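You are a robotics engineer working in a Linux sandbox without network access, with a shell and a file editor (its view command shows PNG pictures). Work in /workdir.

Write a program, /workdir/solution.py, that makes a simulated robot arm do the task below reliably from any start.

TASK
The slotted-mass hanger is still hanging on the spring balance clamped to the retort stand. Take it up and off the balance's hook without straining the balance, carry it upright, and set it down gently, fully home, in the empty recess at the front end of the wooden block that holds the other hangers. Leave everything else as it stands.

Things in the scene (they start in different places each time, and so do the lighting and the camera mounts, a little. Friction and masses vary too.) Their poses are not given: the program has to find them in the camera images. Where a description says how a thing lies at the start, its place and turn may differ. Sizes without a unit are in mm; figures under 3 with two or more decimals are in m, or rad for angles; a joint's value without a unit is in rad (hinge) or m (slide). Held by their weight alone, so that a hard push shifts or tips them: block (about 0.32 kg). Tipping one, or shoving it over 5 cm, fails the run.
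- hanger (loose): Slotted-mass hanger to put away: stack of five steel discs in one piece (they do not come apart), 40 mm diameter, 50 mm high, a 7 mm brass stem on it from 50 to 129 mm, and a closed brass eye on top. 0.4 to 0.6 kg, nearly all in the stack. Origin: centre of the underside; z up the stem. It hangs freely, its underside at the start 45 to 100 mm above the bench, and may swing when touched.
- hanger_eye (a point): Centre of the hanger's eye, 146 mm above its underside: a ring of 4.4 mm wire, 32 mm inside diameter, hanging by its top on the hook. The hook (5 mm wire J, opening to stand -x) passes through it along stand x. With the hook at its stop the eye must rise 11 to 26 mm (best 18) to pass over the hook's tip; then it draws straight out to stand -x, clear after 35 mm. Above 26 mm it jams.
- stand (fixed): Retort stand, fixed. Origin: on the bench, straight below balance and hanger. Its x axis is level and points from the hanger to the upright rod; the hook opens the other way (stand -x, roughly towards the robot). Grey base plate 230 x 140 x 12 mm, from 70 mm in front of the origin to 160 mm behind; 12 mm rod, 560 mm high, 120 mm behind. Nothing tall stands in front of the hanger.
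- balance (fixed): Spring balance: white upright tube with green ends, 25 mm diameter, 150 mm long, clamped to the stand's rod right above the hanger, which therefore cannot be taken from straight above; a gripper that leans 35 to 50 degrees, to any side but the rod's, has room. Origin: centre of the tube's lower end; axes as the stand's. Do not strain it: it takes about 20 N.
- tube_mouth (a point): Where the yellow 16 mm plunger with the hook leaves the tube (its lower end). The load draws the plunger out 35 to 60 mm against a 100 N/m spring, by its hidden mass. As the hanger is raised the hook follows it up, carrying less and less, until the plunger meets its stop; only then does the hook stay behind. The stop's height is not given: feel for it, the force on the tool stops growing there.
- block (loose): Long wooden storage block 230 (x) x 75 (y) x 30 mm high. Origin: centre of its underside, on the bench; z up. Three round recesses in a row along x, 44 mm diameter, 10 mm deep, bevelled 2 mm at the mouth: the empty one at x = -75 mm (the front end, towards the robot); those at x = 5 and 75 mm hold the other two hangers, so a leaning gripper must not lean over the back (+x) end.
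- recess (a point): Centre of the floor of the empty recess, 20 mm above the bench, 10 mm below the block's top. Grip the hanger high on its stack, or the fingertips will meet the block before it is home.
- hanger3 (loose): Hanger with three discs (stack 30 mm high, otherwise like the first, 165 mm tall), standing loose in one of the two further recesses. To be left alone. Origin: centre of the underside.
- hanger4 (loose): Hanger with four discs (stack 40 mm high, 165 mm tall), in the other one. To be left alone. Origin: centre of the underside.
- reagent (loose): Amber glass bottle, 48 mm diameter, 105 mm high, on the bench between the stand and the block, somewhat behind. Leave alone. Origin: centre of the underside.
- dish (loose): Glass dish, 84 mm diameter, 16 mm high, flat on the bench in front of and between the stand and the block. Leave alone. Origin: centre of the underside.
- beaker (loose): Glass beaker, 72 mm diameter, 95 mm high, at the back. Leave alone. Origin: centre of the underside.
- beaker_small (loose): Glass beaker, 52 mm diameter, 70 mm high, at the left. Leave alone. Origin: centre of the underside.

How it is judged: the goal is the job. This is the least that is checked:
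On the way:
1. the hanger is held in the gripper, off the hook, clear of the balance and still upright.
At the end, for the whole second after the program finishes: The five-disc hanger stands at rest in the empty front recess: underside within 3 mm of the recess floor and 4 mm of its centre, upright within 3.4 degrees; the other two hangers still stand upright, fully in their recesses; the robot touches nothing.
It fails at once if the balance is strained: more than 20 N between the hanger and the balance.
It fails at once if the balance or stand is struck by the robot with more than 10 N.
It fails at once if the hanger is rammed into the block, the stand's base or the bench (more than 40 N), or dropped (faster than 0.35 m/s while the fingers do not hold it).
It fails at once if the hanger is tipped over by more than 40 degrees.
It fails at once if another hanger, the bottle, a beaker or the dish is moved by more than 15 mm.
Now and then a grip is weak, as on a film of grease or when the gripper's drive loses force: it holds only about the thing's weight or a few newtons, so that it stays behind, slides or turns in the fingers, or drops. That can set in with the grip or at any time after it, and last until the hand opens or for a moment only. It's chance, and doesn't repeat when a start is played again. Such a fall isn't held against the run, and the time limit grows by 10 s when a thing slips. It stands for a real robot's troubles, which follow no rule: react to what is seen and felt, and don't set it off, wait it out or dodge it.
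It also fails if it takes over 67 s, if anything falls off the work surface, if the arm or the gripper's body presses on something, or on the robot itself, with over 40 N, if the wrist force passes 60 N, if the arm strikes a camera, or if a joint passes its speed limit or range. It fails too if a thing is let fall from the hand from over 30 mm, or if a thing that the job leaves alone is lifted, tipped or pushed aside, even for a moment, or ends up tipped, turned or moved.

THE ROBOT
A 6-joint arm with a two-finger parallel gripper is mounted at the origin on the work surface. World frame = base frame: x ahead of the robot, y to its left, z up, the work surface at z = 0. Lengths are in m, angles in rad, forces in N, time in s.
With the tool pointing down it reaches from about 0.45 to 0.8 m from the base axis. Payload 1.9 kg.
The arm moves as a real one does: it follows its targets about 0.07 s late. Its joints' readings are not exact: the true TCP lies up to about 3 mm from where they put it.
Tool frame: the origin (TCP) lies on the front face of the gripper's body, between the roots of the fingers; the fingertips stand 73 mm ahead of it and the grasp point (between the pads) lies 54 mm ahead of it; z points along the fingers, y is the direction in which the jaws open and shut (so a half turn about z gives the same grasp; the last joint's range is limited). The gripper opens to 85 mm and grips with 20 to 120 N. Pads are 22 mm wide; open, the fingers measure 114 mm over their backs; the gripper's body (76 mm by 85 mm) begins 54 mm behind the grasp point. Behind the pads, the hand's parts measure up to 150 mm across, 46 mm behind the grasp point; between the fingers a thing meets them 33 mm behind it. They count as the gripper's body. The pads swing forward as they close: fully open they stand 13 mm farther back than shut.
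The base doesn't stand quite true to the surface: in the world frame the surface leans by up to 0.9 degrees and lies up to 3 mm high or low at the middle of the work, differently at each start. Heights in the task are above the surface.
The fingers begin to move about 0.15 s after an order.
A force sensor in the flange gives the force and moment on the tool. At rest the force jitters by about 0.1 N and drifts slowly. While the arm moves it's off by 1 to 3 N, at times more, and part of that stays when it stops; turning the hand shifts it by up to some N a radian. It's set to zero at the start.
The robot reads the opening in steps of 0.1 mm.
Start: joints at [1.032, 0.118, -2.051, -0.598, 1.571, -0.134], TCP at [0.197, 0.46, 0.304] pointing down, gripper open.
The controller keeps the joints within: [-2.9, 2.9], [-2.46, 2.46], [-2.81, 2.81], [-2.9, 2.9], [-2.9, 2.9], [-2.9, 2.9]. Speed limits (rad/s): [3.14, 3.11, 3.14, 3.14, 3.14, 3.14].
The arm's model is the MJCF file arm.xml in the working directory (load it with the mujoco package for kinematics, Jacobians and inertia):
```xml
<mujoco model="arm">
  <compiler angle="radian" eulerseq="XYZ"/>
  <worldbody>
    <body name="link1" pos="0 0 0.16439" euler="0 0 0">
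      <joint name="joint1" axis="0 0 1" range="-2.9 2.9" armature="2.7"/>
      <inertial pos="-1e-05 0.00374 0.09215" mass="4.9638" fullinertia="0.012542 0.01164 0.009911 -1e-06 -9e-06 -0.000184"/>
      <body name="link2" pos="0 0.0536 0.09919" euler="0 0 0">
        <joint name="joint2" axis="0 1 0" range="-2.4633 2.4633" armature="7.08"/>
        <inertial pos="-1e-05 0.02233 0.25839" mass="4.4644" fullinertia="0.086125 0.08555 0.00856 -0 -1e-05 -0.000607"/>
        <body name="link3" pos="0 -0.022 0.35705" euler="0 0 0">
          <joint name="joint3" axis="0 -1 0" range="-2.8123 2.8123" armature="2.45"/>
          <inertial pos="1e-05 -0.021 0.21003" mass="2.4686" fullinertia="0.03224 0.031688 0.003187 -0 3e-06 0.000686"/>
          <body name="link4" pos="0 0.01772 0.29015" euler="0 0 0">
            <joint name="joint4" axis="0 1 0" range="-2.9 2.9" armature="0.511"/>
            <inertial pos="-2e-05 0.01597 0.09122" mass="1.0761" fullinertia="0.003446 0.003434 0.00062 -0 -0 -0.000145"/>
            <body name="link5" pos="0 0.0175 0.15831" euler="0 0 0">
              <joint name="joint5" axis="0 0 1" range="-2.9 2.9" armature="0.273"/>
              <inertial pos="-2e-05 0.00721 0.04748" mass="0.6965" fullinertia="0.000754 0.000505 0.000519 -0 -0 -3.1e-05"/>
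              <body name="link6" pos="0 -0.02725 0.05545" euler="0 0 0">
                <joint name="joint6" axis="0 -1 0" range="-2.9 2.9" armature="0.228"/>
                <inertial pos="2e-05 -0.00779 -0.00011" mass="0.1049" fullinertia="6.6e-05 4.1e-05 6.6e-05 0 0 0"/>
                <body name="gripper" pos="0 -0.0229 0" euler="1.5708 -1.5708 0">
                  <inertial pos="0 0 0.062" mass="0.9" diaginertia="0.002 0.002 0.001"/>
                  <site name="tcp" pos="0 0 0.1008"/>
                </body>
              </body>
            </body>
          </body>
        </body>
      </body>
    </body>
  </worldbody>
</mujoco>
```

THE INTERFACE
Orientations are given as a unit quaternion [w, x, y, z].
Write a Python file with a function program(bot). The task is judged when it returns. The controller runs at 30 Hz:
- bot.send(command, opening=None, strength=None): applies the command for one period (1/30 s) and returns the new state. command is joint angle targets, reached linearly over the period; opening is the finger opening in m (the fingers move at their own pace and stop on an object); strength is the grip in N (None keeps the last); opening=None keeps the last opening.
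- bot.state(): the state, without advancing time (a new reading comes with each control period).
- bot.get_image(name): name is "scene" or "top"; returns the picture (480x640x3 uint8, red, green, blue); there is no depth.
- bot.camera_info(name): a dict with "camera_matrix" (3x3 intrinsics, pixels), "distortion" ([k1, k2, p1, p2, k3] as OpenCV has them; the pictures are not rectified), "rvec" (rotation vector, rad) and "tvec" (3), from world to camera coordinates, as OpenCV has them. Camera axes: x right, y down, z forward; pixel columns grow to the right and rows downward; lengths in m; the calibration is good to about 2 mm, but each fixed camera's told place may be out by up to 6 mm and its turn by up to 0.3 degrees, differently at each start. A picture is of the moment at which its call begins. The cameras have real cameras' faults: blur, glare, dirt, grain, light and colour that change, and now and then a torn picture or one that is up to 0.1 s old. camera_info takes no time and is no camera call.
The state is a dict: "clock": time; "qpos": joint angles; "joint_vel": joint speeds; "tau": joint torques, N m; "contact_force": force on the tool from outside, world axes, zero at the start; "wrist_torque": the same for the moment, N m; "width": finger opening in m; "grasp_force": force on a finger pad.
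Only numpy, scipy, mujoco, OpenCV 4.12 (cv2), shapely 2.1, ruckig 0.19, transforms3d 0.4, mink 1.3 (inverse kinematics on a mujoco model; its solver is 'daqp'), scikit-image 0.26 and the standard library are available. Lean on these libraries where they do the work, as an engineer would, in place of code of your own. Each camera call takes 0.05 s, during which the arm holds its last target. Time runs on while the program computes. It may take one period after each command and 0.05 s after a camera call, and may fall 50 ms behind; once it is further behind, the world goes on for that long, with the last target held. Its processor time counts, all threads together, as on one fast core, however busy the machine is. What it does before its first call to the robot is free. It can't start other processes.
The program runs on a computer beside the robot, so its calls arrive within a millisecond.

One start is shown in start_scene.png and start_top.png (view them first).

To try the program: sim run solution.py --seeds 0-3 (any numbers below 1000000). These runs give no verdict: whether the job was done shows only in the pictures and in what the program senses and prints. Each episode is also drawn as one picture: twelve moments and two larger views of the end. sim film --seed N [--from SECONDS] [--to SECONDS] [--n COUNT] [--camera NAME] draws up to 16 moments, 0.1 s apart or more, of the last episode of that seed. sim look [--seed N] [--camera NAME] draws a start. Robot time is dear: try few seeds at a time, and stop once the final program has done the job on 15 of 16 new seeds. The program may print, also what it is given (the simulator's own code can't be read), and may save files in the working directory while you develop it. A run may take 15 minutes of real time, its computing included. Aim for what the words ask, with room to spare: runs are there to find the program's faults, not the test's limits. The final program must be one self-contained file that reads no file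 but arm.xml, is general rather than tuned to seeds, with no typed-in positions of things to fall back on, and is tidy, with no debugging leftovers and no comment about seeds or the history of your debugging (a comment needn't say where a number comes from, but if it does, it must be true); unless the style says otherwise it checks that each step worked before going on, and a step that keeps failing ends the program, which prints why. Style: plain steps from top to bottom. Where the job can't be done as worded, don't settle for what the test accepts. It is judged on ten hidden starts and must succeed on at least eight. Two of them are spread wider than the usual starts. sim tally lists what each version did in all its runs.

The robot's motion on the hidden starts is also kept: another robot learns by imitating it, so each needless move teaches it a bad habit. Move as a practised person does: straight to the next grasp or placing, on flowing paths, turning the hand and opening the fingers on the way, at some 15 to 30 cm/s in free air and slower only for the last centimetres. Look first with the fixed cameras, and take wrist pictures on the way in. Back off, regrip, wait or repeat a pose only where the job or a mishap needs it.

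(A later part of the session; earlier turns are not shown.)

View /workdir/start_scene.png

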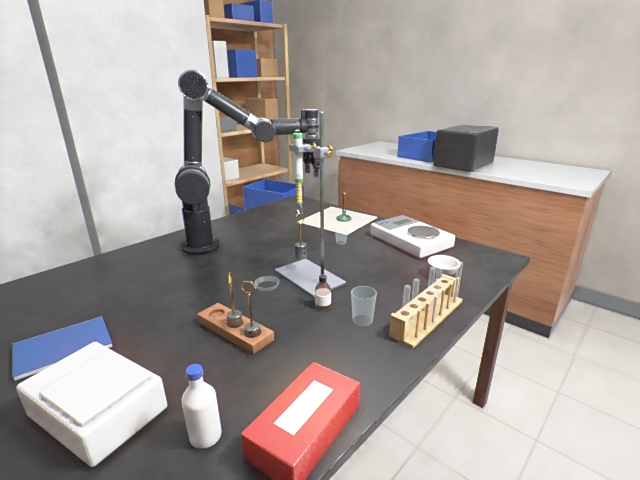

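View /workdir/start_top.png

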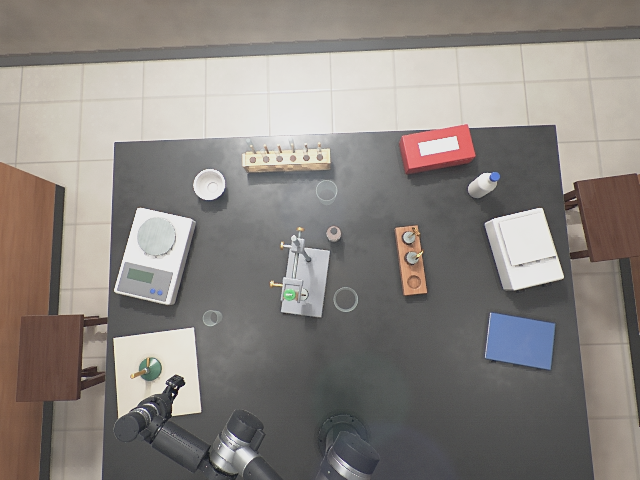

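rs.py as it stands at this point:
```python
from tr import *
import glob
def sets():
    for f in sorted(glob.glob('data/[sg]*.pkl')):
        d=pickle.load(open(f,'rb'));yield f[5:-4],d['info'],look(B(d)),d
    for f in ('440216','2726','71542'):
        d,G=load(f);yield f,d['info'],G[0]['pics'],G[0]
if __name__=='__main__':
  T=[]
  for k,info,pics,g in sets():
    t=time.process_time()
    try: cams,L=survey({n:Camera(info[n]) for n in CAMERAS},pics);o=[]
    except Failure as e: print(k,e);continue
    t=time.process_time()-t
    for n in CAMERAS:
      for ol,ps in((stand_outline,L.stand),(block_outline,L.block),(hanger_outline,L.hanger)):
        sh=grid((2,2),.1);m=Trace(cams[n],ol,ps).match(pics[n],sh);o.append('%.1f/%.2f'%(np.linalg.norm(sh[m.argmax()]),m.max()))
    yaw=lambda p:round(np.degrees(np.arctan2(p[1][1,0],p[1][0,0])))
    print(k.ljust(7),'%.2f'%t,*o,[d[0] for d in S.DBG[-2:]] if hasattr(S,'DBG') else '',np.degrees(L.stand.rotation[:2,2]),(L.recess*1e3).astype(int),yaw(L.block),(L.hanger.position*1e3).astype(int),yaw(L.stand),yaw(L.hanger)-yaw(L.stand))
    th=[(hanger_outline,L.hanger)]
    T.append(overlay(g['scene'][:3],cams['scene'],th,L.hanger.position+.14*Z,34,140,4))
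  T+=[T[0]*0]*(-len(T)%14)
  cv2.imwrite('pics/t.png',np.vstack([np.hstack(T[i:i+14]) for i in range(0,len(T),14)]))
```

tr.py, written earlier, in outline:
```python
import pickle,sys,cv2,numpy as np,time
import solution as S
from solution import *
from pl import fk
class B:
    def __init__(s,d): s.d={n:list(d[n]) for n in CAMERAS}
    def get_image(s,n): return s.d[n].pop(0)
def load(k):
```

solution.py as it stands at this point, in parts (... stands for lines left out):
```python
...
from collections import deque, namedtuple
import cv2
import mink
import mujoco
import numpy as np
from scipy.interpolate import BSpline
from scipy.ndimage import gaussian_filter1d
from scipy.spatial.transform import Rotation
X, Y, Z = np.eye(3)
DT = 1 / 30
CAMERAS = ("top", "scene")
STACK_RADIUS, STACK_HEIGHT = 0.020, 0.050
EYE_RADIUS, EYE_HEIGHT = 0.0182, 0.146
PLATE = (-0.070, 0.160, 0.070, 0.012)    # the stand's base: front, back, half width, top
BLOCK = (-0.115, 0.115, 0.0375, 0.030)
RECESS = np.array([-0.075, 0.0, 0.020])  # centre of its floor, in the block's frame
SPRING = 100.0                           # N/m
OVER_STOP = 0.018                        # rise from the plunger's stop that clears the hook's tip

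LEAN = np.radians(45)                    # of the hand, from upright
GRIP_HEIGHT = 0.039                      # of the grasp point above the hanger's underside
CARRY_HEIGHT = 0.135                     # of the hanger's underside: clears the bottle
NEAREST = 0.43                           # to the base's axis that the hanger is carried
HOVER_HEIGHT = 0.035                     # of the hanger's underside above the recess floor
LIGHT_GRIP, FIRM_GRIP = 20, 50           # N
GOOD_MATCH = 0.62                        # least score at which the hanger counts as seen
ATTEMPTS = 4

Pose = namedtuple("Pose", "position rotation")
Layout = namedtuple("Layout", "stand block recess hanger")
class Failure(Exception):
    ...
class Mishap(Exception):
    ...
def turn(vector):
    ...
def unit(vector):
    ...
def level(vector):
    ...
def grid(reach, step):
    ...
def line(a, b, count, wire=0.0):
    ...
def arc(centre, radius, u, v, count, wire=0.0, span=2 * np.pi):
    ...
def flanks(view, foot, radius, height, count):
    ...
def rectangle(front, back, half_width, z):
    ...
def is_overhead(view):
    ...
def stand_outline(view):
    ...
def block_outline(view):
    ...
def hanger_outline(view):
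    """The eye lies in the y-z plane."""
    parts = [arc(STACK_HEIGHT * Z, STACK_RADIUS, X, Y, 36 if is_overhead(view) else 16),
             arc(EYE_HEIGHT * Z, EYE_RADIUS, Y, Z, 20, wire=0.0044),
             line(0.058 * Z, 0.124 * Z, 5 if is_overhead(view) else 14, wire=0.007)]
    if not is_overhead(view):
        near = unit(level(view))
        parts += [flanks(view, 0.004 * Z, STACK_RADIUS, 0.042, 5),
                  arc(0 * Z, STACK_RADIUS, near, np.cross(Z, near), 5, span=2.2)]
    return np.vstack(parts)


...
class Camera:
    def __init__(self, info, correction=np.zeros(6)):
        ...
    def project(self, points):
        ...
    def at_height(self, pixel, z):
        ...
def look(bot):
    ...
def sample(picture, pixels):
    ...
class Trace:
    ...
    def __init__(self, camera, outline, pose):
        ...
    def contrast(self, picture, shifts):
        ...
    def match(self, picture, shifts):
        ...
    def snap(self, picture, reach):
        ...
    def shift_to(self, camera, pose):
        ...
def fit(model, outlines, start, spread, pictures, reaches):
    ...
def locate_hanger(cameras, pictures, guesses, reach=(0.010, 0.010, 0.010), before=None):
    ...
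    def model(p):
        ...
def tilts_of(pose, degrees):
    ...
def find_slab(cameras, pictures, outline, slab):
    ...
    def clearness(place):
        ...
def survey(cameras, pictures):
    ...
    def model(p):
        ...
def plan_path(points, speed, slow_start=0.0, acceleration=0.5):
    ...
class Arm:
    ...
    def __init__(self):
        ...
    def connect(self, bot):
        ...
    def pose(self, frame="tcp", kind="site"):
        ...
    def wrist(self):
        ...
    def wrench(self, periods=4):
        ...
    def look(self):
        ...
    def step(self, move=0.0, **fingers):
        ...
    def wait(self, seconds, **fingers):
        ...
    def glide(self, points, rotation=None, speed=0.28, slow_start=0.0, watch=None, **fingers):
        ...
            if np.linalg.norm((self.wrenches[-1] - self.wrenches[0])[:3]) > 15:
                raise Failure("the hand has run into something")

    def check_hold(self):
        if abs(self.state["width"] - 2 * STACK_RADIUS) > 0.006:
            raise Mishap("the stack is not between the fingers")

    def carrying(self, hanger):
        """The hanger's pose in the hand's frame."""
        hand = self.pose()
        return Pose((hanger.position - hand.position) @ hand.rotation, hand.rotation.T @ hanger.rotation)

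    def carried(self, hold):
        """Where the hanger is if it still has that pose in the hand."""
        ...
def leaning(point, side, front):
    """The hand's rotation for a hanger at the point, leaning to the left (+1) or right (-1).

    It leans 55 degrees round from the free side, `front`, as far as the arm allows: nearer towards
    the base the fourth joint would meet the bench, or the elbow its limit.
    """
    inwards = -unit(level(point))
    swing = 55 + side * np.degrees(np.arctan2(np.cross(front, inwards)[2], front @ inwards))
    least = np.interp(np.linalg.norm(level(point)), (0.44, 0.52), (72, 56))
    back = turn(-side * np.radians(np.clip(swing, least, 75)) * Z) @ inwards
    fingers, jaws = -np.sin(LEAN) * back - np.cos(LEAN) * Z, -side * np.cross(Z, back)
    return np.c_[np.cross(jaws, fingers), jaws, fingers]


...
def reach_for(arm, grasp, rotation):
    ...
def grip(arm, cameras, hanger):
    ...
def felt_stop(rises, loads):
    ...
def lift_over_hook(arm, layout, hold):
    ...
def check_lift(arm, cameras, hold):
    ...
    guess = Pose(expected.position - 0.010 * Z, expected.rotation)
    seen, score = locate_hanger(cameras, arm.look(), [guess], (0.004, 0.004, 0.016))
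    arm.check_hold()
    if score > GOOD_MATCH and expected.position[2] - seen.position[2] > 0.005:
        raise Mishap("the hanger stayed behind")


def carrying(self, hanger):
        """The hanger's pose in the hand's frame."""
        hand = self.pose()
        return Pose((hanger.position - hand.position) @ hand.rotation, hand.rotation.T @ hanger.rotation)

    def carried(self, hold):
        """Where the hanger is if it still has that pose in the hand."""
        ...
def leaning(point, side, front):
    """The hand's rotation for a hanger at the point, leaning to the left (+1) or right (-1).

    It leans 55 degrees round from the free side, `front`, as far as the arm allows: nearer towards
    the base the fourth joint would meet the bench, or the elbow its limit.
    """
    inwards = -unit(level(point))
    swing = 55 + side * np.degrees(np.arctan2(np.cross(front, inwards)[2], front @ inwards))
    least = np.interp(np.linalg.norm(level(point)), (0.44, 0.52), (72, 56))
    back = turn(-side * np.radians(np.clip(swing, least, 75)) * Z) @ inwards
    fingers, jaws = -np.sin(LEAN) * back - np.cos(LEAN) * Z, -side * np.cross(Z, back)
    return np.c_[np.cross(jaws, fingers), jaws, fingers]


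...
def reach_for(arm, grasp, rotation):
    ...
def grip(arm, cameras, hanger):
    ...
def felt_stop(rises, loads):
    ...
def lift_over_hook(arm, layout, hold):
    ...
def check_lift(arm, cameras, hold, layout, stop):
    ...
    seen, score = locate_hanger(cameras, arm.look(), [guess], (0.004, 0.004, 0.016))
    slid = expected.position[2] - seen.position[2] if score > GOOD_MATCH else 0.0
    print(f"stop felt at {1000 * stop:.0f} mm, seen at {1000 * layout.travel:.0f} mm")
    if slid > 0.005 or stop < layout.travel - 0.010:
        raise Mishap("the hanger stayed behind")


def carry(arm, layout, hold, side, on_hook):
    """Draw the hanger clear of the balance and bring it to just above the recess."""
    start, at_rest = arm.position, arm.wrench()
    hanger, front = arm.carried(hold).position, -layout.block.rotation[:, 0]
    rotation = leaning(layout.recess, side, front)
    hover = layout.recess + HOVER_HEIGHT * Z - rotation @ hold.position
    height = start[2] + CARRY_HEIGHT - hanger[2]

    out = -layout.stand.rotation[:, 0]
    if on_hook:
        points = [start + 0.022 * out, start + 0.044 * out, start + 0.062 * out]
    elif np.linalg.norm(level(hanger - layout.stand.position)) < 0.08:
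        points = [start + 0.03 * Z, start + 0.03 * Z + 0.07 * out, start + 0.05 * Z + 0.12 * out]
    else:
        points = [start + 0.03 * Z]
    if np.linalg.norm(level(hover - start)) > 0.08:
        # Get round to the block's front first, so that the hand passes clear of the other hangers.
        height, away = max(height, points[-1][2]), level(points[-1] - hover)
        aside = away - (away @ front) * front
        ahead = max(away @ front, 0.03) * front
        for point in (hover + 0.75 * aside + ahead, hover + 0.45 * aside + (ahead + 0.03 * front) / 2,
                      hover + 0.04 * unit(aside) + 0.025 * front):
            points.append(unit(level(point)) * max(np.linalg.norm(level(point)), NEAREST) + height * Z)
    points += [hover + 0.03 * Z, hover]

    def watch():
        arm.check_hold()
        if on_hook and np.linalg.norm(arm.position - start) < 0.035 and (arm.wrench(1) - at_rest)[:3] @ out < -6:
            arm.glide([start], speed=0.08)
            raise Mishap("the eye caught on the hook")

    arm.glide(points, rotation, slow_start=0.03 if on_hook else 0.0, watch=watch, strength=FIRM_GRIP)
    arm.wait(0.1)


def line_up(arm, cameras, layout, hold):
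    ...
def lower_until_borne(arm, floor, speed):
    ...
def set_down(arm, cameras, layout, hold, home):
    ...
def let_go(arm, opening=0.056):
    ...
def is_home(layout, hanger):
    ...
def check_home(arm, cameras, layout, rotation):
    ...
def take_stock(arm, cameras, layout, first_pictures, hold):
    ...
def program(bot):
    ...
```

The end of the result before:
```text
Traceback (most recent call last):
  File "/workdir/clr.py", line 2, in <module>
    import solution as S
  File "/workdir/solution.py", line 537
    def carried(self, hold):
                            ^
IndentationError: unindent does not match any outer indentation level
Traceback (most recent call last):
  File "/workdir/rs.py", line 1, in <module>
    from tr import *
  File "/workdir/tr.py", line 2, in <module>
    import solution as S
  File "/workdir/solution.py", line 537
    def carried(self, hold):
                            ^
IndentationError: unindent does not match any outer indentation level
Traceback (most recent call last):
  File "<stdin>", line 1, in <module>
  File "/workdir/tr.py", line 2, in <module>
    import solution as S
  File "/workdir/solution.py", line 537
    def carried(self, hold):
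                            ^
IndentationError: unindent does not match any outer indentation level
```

```bash
cd /workdir; python - <<'E'
s=open('solution.py').read()
a=s.index("\ndef carrying(self")+1;b=s.index("def carry(arm")
open('solution.py','w').write(s[:a]+s[b:])
E
grep -n "^def \|^class " solution.py | awk '{print $2}' | cut -d'(' -f1 | sort | uniq -d
python clr.py | head -24;  OMP_NUM_THREADS=1 python rs.py | cut -c1-130 | awk 'NR%3==2'; python - <<'E'
from tr import *
for k in('238444','481151','319839','70147','336516','301509','84268','268917','2726'):
    d,G=load(k);cams,L=survey({n:Camera(d['info'][n]) for n in CAMERAS},G[0]['pics'])
    o=[]
    for g in(G[-2],G[-1]):
        p,R=fk(g['st']['qpos']);R0=fk(G[1]['st']['qpos'])[1]
        h,sc=locate_hanger(cams,g['pics'],[Pose(L.recess if g is G[-1] else p-.039*Z,R@R0.T@L.hanger.rotation)])
        rr=np.arange(.017,.023,.0002);o.append(rr[np.argmax([Trace(cams['top'],lambda v:arc(.05*Z,r,X,Y,36),h).match(g['pics']['top'],grid((1,1),.2)).max() for r in rr])]*1e3)
    print(k,np.array(o))
E
```

```text
the way leads out of the arm's reach [0.54, 0.41, 0.1, 0.44, -0.33, -0.42, 0.08, 0.6, 0.03] 183
the way leads out of the arm's reach [0.68, 0.32, 0.4, 0.45, -0.25, 0.03, 0.05, 0.71, 0.03] 193
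the way leads out of the arm's reach [0.66, 0.38, -0.32, 0.53, -0.41, 0.15, 0.06, 0.7, -0.0] 195
the way leads out of the arm's reach [0.55, -0.41, 0.26, 0.47, 0.37, -0.34, 0.08, 0.71, -0.01] 228
the way leads out of the arm's reach [0.51, 0.42, 0.05, 0.46, -0.37, 0.03, 0.07, 0.63, 0.03] 172
('carry', 'knuck', 'h3') -2 [0.6, -0.2, -0.38, 0.49, 0.09, 0.28, 0.06, 0.69, 0.05]
('carry', 'body', 'tube') 2 [0.44, 0.41, -0.44, 0.56, -0.3, -0.33, 0.09, 0.61, -0.05]
('carry', 'H', 'tube') 10 [0.64, -0.38, 0.28, 0.53, 0.37, -0.34, 0.08, 0.72, 0.04]
('place', 'f1', 'h3s') 10 [0.65, 0.36, 0.01, 0.51, -0.18, -0.26, 0.07, 0.68, -0.03]
('place', 'knuck', 'h3') 12 [0.54, 0.32, -0.28, 0.5, -0.14, -0.44, 0.08, 0.74, -0.05]
('carry', 'f1', 'h3') 15 [0.55, -0.22, 0.13, 0.44, 0.24, -0.15, 0.05, 0.67, -0.04]
('reach', 'body', 'bottle') 16 [0.68, 0.12, -0.13, 0.53, -0.16, -0.21, 0.05, 0.66, 0.0]
('lift', 'body', 'bottle') 16 [0.68, 0.12, -0.13, 0.53, -0.16, -0.21, 0.05, 0.66, 0.0]
('reach', 'knuck', 'bottle') 18 [0.67, -0.08, 0.1, 0.65, 0.2, 0.39, 0.05, 0.7, 0.04]
('reach', 'knuck', 'rod') 18 [0.44, 0.41, -0.44, 0.56, -0.3, -0.33, 0.09, 0.61, -0.05]
('lift', 'knuck', 'bottle') 19 [0.67, -0.08, 0.1, 0.65, 0.2, 0.39, 0.05, 0.7, 0.04]
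('lift', 'body', 'tube') 20 [0.43, 0.13, 0.26, 0.56, -0.28, 0.2, 0.05, 0.68, 0.02]
('reach', 'f1', 'H') 22 [0.58, -0.09, -0.38, 0.49, 0.41, -0.32, 0.08, 0.71, 0.04]
('reach', 'f2', 'H') 22 [0.47, 0.14, 0.08, 0.65, -0.15, -0.21, 0.07, 0.73, 0.03]
('carry', 'body', 'h3') 23 [0.54, 0.32, -0.28, 0.5, -0.14, -0.44, 0.08, 0.74, -0.05]
('place', 'body', 'h3') 23 [0.54, 0.32, -0.28, 0.5, -0.14, -0.44, 0.08, 0.74, -0.05]
('carry', 'f1', 'h3s') 26 [0.54, 0.32, -0.28, 0.5, -0.14, -0.44, 0.08, 0.74, -0.05]
('reach', 'f1', 'bottle') 26 [0.67, -0.08, 0.1, 0.65, 0.2, 0.39, 0.05, 0.7, 0.04]
('lift', 'knuck', 'rod') 27 [0.44, 0.41, -0.44, 0.56, -0.3, -0.33, 0.09, 0.61, -0.05]
g181550 0.58 0.2/0.79 0.1/0.72 0.2/0.62 0.1/0.72 0.1/0.49 0.3/0.54  [-0.4  0.3] [391 401  15] -15 [ 650 -256   80] -13 1
g20931  0.58 0.1/0.79 0.1/0.69 0.4/0.47 0.0/0.68 0.3/0.61 0.1/0.54  [-0.5 -0.5] [521 273  21] -13 [ 563 -258   86] -1 1
g248523 0.53 0.0/0.70 0.1/0.70 0.1/0.59 0.1/0.50 0.3/0.43 0.4/0.36  [0.6 0.3] [ 434 -285   24] -16 [638 138  69] -17 -2
g356048 0.54 0.1/0.80 0.4/0.67 0.2/0.41 0.3/0.62 0.2/0.55 0.5/0.40  [-0.3  0.8] [ 493 -353   24] 0 [505 112  55] 5 -2
g393226 0.57 0.3/0.77 0.0/0.68 1.8/0.51 0.1/0.72 0.4/0.62 0.3/0.62  [ 0.  -0.7] [ 474 -243   16] 4 [569 233  86] -5 -2
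g406756 0.52 0.2/0.73 0.1/0.66 0.2/0.55 0.1/0.57 0.1/0.52 0.4/0.42  [-0.2  0.2] [ 528 -267   20] 18 [501 330  76] -18 1
g450155 0.50 0.2/0.79 0.0/0.73 0.6/0.54 0.1/0.72 0.1/0.66 0.4/0.65  [ 0.3 -0.3] [427 119  21] 16 [ 496 -287   68] 18 -1
g484182 0.54 0.2/0.73 0.0/0.71 0.3/0.60 0.2/0.54 0.4/0.55 0.3/0.38  [ 0.7 -0. ] [516 242  20] -7 [ 649 -276   66] -18 6
g566394 0.52 0.2/0.80 0.1/0.73 0.0/0.46 0.0/0.70 0.2/0.65 0.3/0.54  [0.3 0.6] [416 222  17] -17 [ 613 -172   75] 8 2
g81254  0.58 0.0/0.72 0.0/0.70 0.3/0.56 0.2/0.69 0.1/0.58 0.1/0.63  [-0.2 -0.1] [464 115  19] 9 [ 664 -186   66] 14 3
s1      0.55 0.1/0.78 0.0/0.72 0.1/0.57 0.1/0.73 0.4/0.65 0.4/0.67  [ 0.8 -0.3] [496 242  20] -4 [ 637 -172   69] 18 2
s4      0.52 0.1/0.76 0.0/0.73 0.2/0.54 0.1/0.70 0.2/0.66 0.1/0.48  [0.6 0.2] [ 550 -158   22] -13 [671 130  77] -17 2
s7      0.56 0.2/0.75 0.0/0.72 0.1/0.55 0.1/0.62 0.2/0.58 0.2/0.50  [-0.2 -0.7] [482 286  23] 13 [ 602 -202   63] -11 2
71542   0.55 0.1/0.72 0.1/0.70 0.4/0.51 0.3/0.68 0.3/0.67 0.5/0.54  [0.3 0.4] [ 570 -229   21] -5 [558 234  53] 12 0
238444 [18.8 19.6]
481151 [19.6 19.8]
319839 [18.4 19. ]
70147 [19.2 18.6]
336516 [19.8 19.4]
301509 [19.4 19.8]
84268 [19.4 19.6]
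268917 [19.2 19.2]
2726 [17.  18.6]
```

```bash
cd /workdir; python - <<'E'
s=open('solution.py').read()
s=s.replace("arc(STACK_HEIGHT * Z, STACK_RADIUS, X, Y, 36 if is_overhead(view) else 16),","arc(STACK_HEIGHT * Z, 0.97 * STACK_RADIUS, X, Y, 36 if is_overhead(view) else 16),")
s=s.replace("(0.44, 0.52), (72, 56)","(0.44, 0.52), (66, 56)").replace("NEAREST = 0.43 ","NEAREST = 0.42 ")
a=s.index("        for point in (hover + 0.75");b=s.index("            points.append(unit(level(point))")
s=s[:a]+'''        far, near = hover + 0.8 * aside + ahead, hover + 0.04 * unit(aside) + 0.03 * front
        for point in np.linspace(far, near, 2 + int(np.linalg.norm(aside) / 0.17)):
'''+s[b:]
open('solution.py','w').write(s)
E
python clr.py | (head -12; tail -2); sed -n '/^def reach_for/,$p' solution.py
```

```text
the way leads out of the arm's reach [0.71, 0.21, 0.19, 0.45, -0.31, -0.11, 0.06, 0.66, -0.01] 194
the way leads out of the arm's reach [0.66, 0.37, -0.2, 0.53, -0.36, 0.19, 0.08, 0.66, 0.02] 185
the way leads out of the arm's reach [0.6, 0.37, 0.37, 0.5, -0.26, 0.18, 0.06, 0.74, -0.02] 175
the way leads out of the arm's reach [0.72, 0.33, 0.35, 0.48, -0.29, 0.03, 0.07, 0.7, -0.01] 193
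the way leads out of the arm's reach [0.68, 0.32, 0.4, 0.45, -0.25, 0.03, 0.05, 0.71, 0.03] 188
the way leads out of the arm's reach [0.66, 0.38, -0.32, 0.53, -0.41, 0.15, 0.06, 0.7, -0.0] 189
the way leads out of the arm's reach [0.67, 0.43, 0.28, 0.47, -0.32, 0.41, 0.09, 0.7, 0.03] 192
the way leads out of the arm's reach [0.72, 0.13, -0.21, 0.44, -0.23, -0.3, 0.05, 0.74, -0.02] 201
the way leads out of the arm's reach [0.64, 0.36, 0.2, 0.5, -0.36, 0.19, 0.07, 0.67, -0.04] 181
('carry', 'body', 'tube') 1 [0.44, 0.41, -0.44, 0.56, -0.3, -0.33, 0.09, 0.61, -0.05]
('carry', 'knuck', 'h3') 6 [0.6, -0.2, -0.38, 0.49, 0.09, 0.28, 0.06, 0.69, 0.05]
('carry', 'H', 'tube') 10 [0.44, -0.41, 0.21, 0.48, 0.38, 0.29, 0.06, 0.64, 0.01]
def reach_for(arm, grasp, rotation):
    """Bring the open hand to the grasp point, coming in along the fingers."""
    points = [grasp - back * rotation[:, 2] for back in (0.09, 0.04, 0.0)]
    if np.linalg.norm(level(grasp - arm.position)) > 0.2:
        # Stay high, and pass well in front of the balance.
        height, inwards = max(arm.position[2], points[0][2]), -unit(level(grasp))
        points.insert(0, level(grasp - 0.17 * rotation[:, 2] + 0.04 * inwards) + height * Z)
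        if np.cross(inwards, arm.position - grasp)[2] * np.cross(inwards, points[0] - grasp)[2] < 0:
            way = unit(level(points[0] - arm.position))
            points.insert(0, level(grasp) + 0.18 * unit(inwards - (inwards @ way) * way) + height * Z)
    elif np.linalg.norm(np.cross(grasp - arm.position, rotation[:, 2])) < 0.03:
        points = [grasp]
    arm.glide(points, rotation, opening=0.085)


def grip(arm, cameras, hanger):
    """Close lightly on the stack, slowly at the end; return the hanger's pose in the hand."""
    for opening in np.arange(0.070, 0.032, -0.07 * DT):
        arm.step(opening=opening, strength=LIGHT_GRIP)
    arm.wait(0.2, opening=0.0)
    seen, score = locate_hanger(cameras, arm.look(), [hanger], (0.012, 0.012, 0.006))
    arm.check_hold()
    return arm.carrying(seen if score > GOOD_MATCH else hanger)


def felt_stop(rises, loads):
    """The rise at which the load on the hand stopped growing with the spring's rate."""
    rises, loads = np.array(rises), np.array(loads)
    late = rises > 0.010  # before that, the eye still rubs on the hook
    if rises[-1] < 0.025:
        return rises[-1]
    stops = np.arange(0.020, rises[-1], 0.0005)
    misfit = np.var(loads[late] - SPRING * np.minimum(rises[late], stops[:, None]), axis=1)
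    return stops[misfit.argmin()]


def lift_over_hook(arm, layout, hold):
    """Centre the eye on the hook, and raise it to OVER_STOP above where the hook stays behind."""
    start, held, up = arm.position, arm.carried(hold), layout.stand.rotation[:, 2]
    off_centre = level(held.position + EYE_HEIGHT * held.rotation[:, 2]
                       - layout.hanger.position - EYE_HEIGHT * layout.hanger.rotation[:, 2])
    # With the hand leaning, the wrist's moment tells the load with less noise than its force does.
    lever = np.cross(arm.pose().position - arm.wrist(), -up)
    lifted = held.position[2] - layout.hanger.position[2] - arm.pose().position[2]
    rises, loads, rise, speed, goal = [], [], 0.0, 0.0, 1.0
    while rise < goal - 0.0003:
        speed = min(0.05, speed + 0.3 * DT, np.sqrt(2 * 0.25 * (goal - rise)))
        rise += speed * DT
        target = start + rise * up - min(rise / 0.010, 1) * off_centre
        arm.step(target - arm.position, strength=FIRM_GRIP if rise > 0.005 else LIGHT_GRIP)
        rises.append(arm.pose().position[2] + lifted)
        loads.append(arm.state["wrist_torque"] @ lever / (lever @ lever))
        arm.check_hold()
        stop = felt_stop(rises, loads)
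        if loads[-1] - loads[0] > SPRING * stop + 4 or stop > 0.068:
            raise Mishap("the eye jammed on the hook")
        goal = stop + OVER_STOP - (start[2] + lifted)
    print(f"the hook's stop was felt after {1000 * stop:.0f} mm")
    if stop < 0.028:
        raise Mishap("the hand bears too little of the hanger's weight")
    arm.wait(0.1)


def check_lift(arm, cameras, hold):
    """See that the hanger has come up with the hand."""
    expected = arm.carried(hold)
    guess = Pose(expected.position - 0.010 * Z, expected.rotation)
    seen, score = locate_hanger(cameras, arm.look(), [guess], (0.004, 0.004, 0.016))
    arm.check_hold()
    if score > GOOD_MATCH and expected.position[2] - seen.position[2] > 0.005:
        raise Mishap("the hanger stayed behind")


def carry(arm, layout, hold, side, on_hook):
    """Draw the hanger clear of the balance and bring it to just above the recess."""
    start, at_rest = arm.position, arm.wrench()
    hanger, front = arm.carried(hold).position, -layout.block.rotation[:, 0]
    rotation = leaning(layout.recess, side, front)
    hover = layout.recess + HOVER_HEIGHT * Z - rotation @ hold.position
    height = start[2] + CARRY_HEIGHT - hanger[2]

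    out = -layout.stand.rotation[:, 0]
    if on_hook:
        points = [start + 0.022 * out, start + 0.044 * out, start + 0.062 * out]
    elif np.linalg.norm(level(hanger - layout.stand.position)) < 0.08:
        points = [start + 0.03 * Z, start + 0.03 * Z + 0.07 * out, start + 0.05 * Z + 0.12 * out]
    else:
        points = [start + 0.03 * Z]
    if np.linalg.norm(level(hover - start)) > 0.08:
        # Get round to the block's front first, so that the hand passes clear of the other hangers.
        height, away = max(height, points[-1][2]), level(points[-1] - hover)
        aside = away - (away @ front) * front
        ahead = max(away @ front, 0.03) * front
        far, near = hover + 0.8 * aside + ahead, hover + 0.04 * unit(aside) + 0.03 * front
        for point in np.linspace(far, near, 2 + int(np.linalg.norm(aside) / 0.17)):
            points.append(unit(level(point)) * max(np.linalg.norm(level(point)), NEAREST) + height * Z)
    points += [hover + 0.03 * Z, hover]

    def watch():
        arm.check_hold()
        if on_hook and np.linalg.norm(arm.position - start) < 0.035 and (arm.wrench(1) - at_rest)[:3] @ out < -6:
            arm.glide([start], speed=0.08)
            raise Mishap("the eye caught on the hook")

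    arm.glide(points, rotation, slow_start=0.03 if on_hook else 0.0, watch=watch, strength=FIRM_GRIP)
    arm.wait(0.1)


def line_up(arm, cameras, layout, hold):
    """Measure the held hanger, and bring it upright and centred to just above the recess's rim.

    Returns where the grasp point will be when the hanger is home.
    """
    pictures, expected, hand = arm.look(), arm.carried(hold), arm.pose()
    # It may have slid down between the pads, or turned about them.
    upright = turn(np.cross(expected.rotation[:, 2], Z)) @ expected.rotation
    offset = expected.position + GRIP_HEIGHT * (expected.rotation[:, 2] - Z) - 0.008 * Z - hand.position
    tilts = [turn(angle * hand.rotation[:, 1]) for angle in np.radians([-14, -7, 0, 7, 14])]
    guesses = [Pose(hand.position + tilt @ offset, tilt @ upright) for tilt in tilts]
    seen, score = locate_hanger(cameras, pictures, guesses, (0.012, 0.012, 0.016))
    arm.check_hold()
    if score < GOOD_MATCH:
        print("the held hanger is not to be seen: the recess has to be found by feel")
        seen = expected

    up = layout.block.rotation[:, 2]
    rotation = turn(np.cross(seen.rotation[:, 2], up)) @ hand.rotation
    home = layout.recess - rotation @ arm.carrying(seen).position
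    arm.glide([home + 0.018 * up, home + 0.014 * up], rotation, speed=0.08)
    return home


def lower_until_borne(arm, floor, speed):
    """Go down until something bears the hanger, giving way to any push from the side.

    `floor` is the grasp point's height when that is expected. Returns the force and moment met.
    """
    free = arm.wrench()
    while arm.position[2] > floor - 0.008:
        force = (arm.wrench(1) - free)[:3]
        if force[2] > 2.5:
            arm.wait(0.1)
            if (arm.wrench(2) - free)[2] > 2.5:
                break
        push = np.linalg.norm(level(force))
        give = 0.006 * np.clip(push - 1.5, 0, 1) * level(force) / push
        arm.step((give - (speed if arm.position[2] > floor + 0.003 else 0.010) * Z) * DT)
    return np.split(arm.wrench(2) - free, 2)


def set_down(arm, cameras, layout, hold, home):
    """Lower the hanger into the recess. If it meets the rim, ease it away from there."""
    for _ in range(6):
        force, moment = lower_until_borne(arm, home[2], speed=0.015)
        arm.check_hold()
        height = arm.pose().position[2] - home[2]
        if force[2] < 2:
            raise Mishap("the floor of the recess was not felt")
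        if height < 0.0055:
            print(f"set down {1000 * height:.1f} mm above where the floor was seen")
            return
        # It is home all the same if it has slid down in the fingers.
        guess = Pose(layout.recess + 0.005 * Z, arm.carried(hold).rotation)
        seen, score = locate_hanger(cameras, arm.look(), [guess])
        if score > GOOD_MATCH and is_home(layout, seen):
            return
        # The force's line of action, at the height of the rim, tells which side overhangs.
        touch = arm.wrist() + np.cross(force, moment) / (force @ force)
        touch += force * (layout.recess[2] + 0.010 - touch[2]) / force[2]
        away = unit(level(arm.pose().position - touch))
        print(f"the hanger met the rim {1000 * height:.1f} mm up; easing it towards", np.round(away[:2], 1))
        above = arm.position + 0.003 * Z
        arm.glide([above, above + 0.003 * away], speed=0.03)
    raise Mishap("the hanger does not go into the recess")


def let_go(arm, opening=0.056):
    """Open the fingers and draw the hand back along them."""
    for _ in range(round(1.0 / DT)):
        arm.step(opening=opening)
        if arm.state["width"] > opening - 0.003:
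            break
    else:
        raise Failure("the fingers do not open")
    arm.glide([arm.position - 0.08 * arm.rotation[:, 2]], speed=0.2)


def is_home(layout, hanger):
    error = hanger.position - layout.recess
    return np.linalg.norm(level(error)) < 0.006 and error[2] < 0.0035


def check_home(arm, cameras, layout, rotation):
    seen, score = locate_hanger(cameras, arm.look(), [Pose(layout.recess, rotation)])
    print("hanger seen", np.round(1000 * (seen.position - layout.recess), 1), "mm from home")
    if score < GOOD_MATCH or not is_home(layout, seen):
        raise Mishap("the hanger does not stand in the recess")


def take_stock(arm, cameras, layout, first_pictures, hold):
    """After a mishap, free the hand and find the hanger; also tell whether it is on the hook."""
    arm.wait(0.3)
    if hold and arm.state["width"] > 0.002:
        # The fingers still have it, perhaps by the stem: put its weight on whatever is below.
        expected = arm.carried(hold)
        guesses = tilts_of(Pose(expected.position - 0.05 * Z, expected.rotation), 5)
        seen, score = locate_hanger(cameras, arm.look(), guesses, (0.008, 0.008, 0.056))
        to_rest = layout.hanger.position - seen.position
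        if score > GOOD_MATCH and np.linalg.norm(level(to_rest)) < 0.02 and to_rest[2] < 0.02:
            arm.glide([arm.position + to_rest], speed=0.08)
        elif score > GOOD_MATCH:
            lower_until_borne(arm, max(arm.position[2] - seen.position[2], GRIP_HEIGHT), speed=0.025)
    let_go(arm, opening=0.085)

    # On the hook it may bounce and swing for a while.
    last = None
    for _ in range(8):
        pictures = arm.look()
        seen, score = locate_hanger(cameras, pictures, tilts_of(layout.hanger, 5), (0.010, 0.010, 0.020))
        stack = seen.position + GRIP_HEIGHT * seen.rotation[:, 2]
        if score > GOOD_MATCH and last is not None and np.linalg.norm(stack - last) < 0.004:
            return layout.hanger, True
        if score < GOOD_MATCH and last is None:
            break
        last = stack

    # Otherwise it has come down somewhere below the hand.
    below = level(arm.position + 0.08 * arm.rotation[:, 2]) + 0.016 * Z
    guesses = [Pose(below + (x, y, 0), turn(yaw * Z))
               for x, y in grid((0.08, 0.08), 0.04) for yaw in np.radians([0, 45, 90, 135])]
    seen, _ = locate_hanger(cameras, pictures, guesses, (0.020, 0.020, 0.018), first_pictures)
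    guesses = [guess for yaw in np.radians([0, 45, 90, 135])
               for guess in tilts_of(Pose(seen.position, turn(yaw * Z)), 15)]
    seen, score = locate_hanger(cameras, pictures, guesses, (0.008, 0.008, 0.008), first_pictures)
    if score < GOOD_MATCH:
        raise Failure("the hanger is neither on the hook nor standing upright below the hand")
    return seen, False


def program(bot):
    cv2.setNumThreads(1)
    arm = Arm()
    arm.connect(bot)
    try:
        first_pictures = arm.look()
        cameras, layout = survey({name: Camera(bot.camera_info(name)) for name in CAMERAS}, first_pictures)
        # The hand leans towards the block, so that it never has to pass the balance.
        side = np.sign(np.cross(layout.stand.position, layout.block.position)[2])
        hanger, on_hook = layout.hanger, True

        for _ in range(ATTEMPTS):
            hold = None
            try:
                grasp = hanger.position + GRIP_HEIGHT * hanger.rotation[:, 2]
                nearest = min(layout.stand, layout.block, key=lambda p: np.linalg.norm(p.position - grasp))
                reach_for(arm, grasp, leaning(grasp, side, -nearest.rotation[:, 0]))
                hold = grip(arm, cameras, hanger)
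                if on_hook:
                    lift_over_hook(arm, layout, hold)
                    check_lift(arm, cameras, hold)
                carry(arm, layout, hold, side, on_hook)
                home = line_up(arm, cameras, layout, hold)
                set_down(arm, cameras, layout, hold, home)
                let_go(arm)
                check_home(arm, cameras, layout, arm.carried(hold).rotation)
                break
            except Mishap as mishap:
                print(f"at {arm.state['clock']:.1f} s {mishap}")
                hanger, on_hook = take_stock(arm, cameras, layout, first_pictures, hold)
                if is_home(layout, hanger):
                    break
        else:
            raise Failure("too many mishaps")
        print("done: the hanger stands in the recess")
    except Failure as failure:
        print("stopped:", failure)
```

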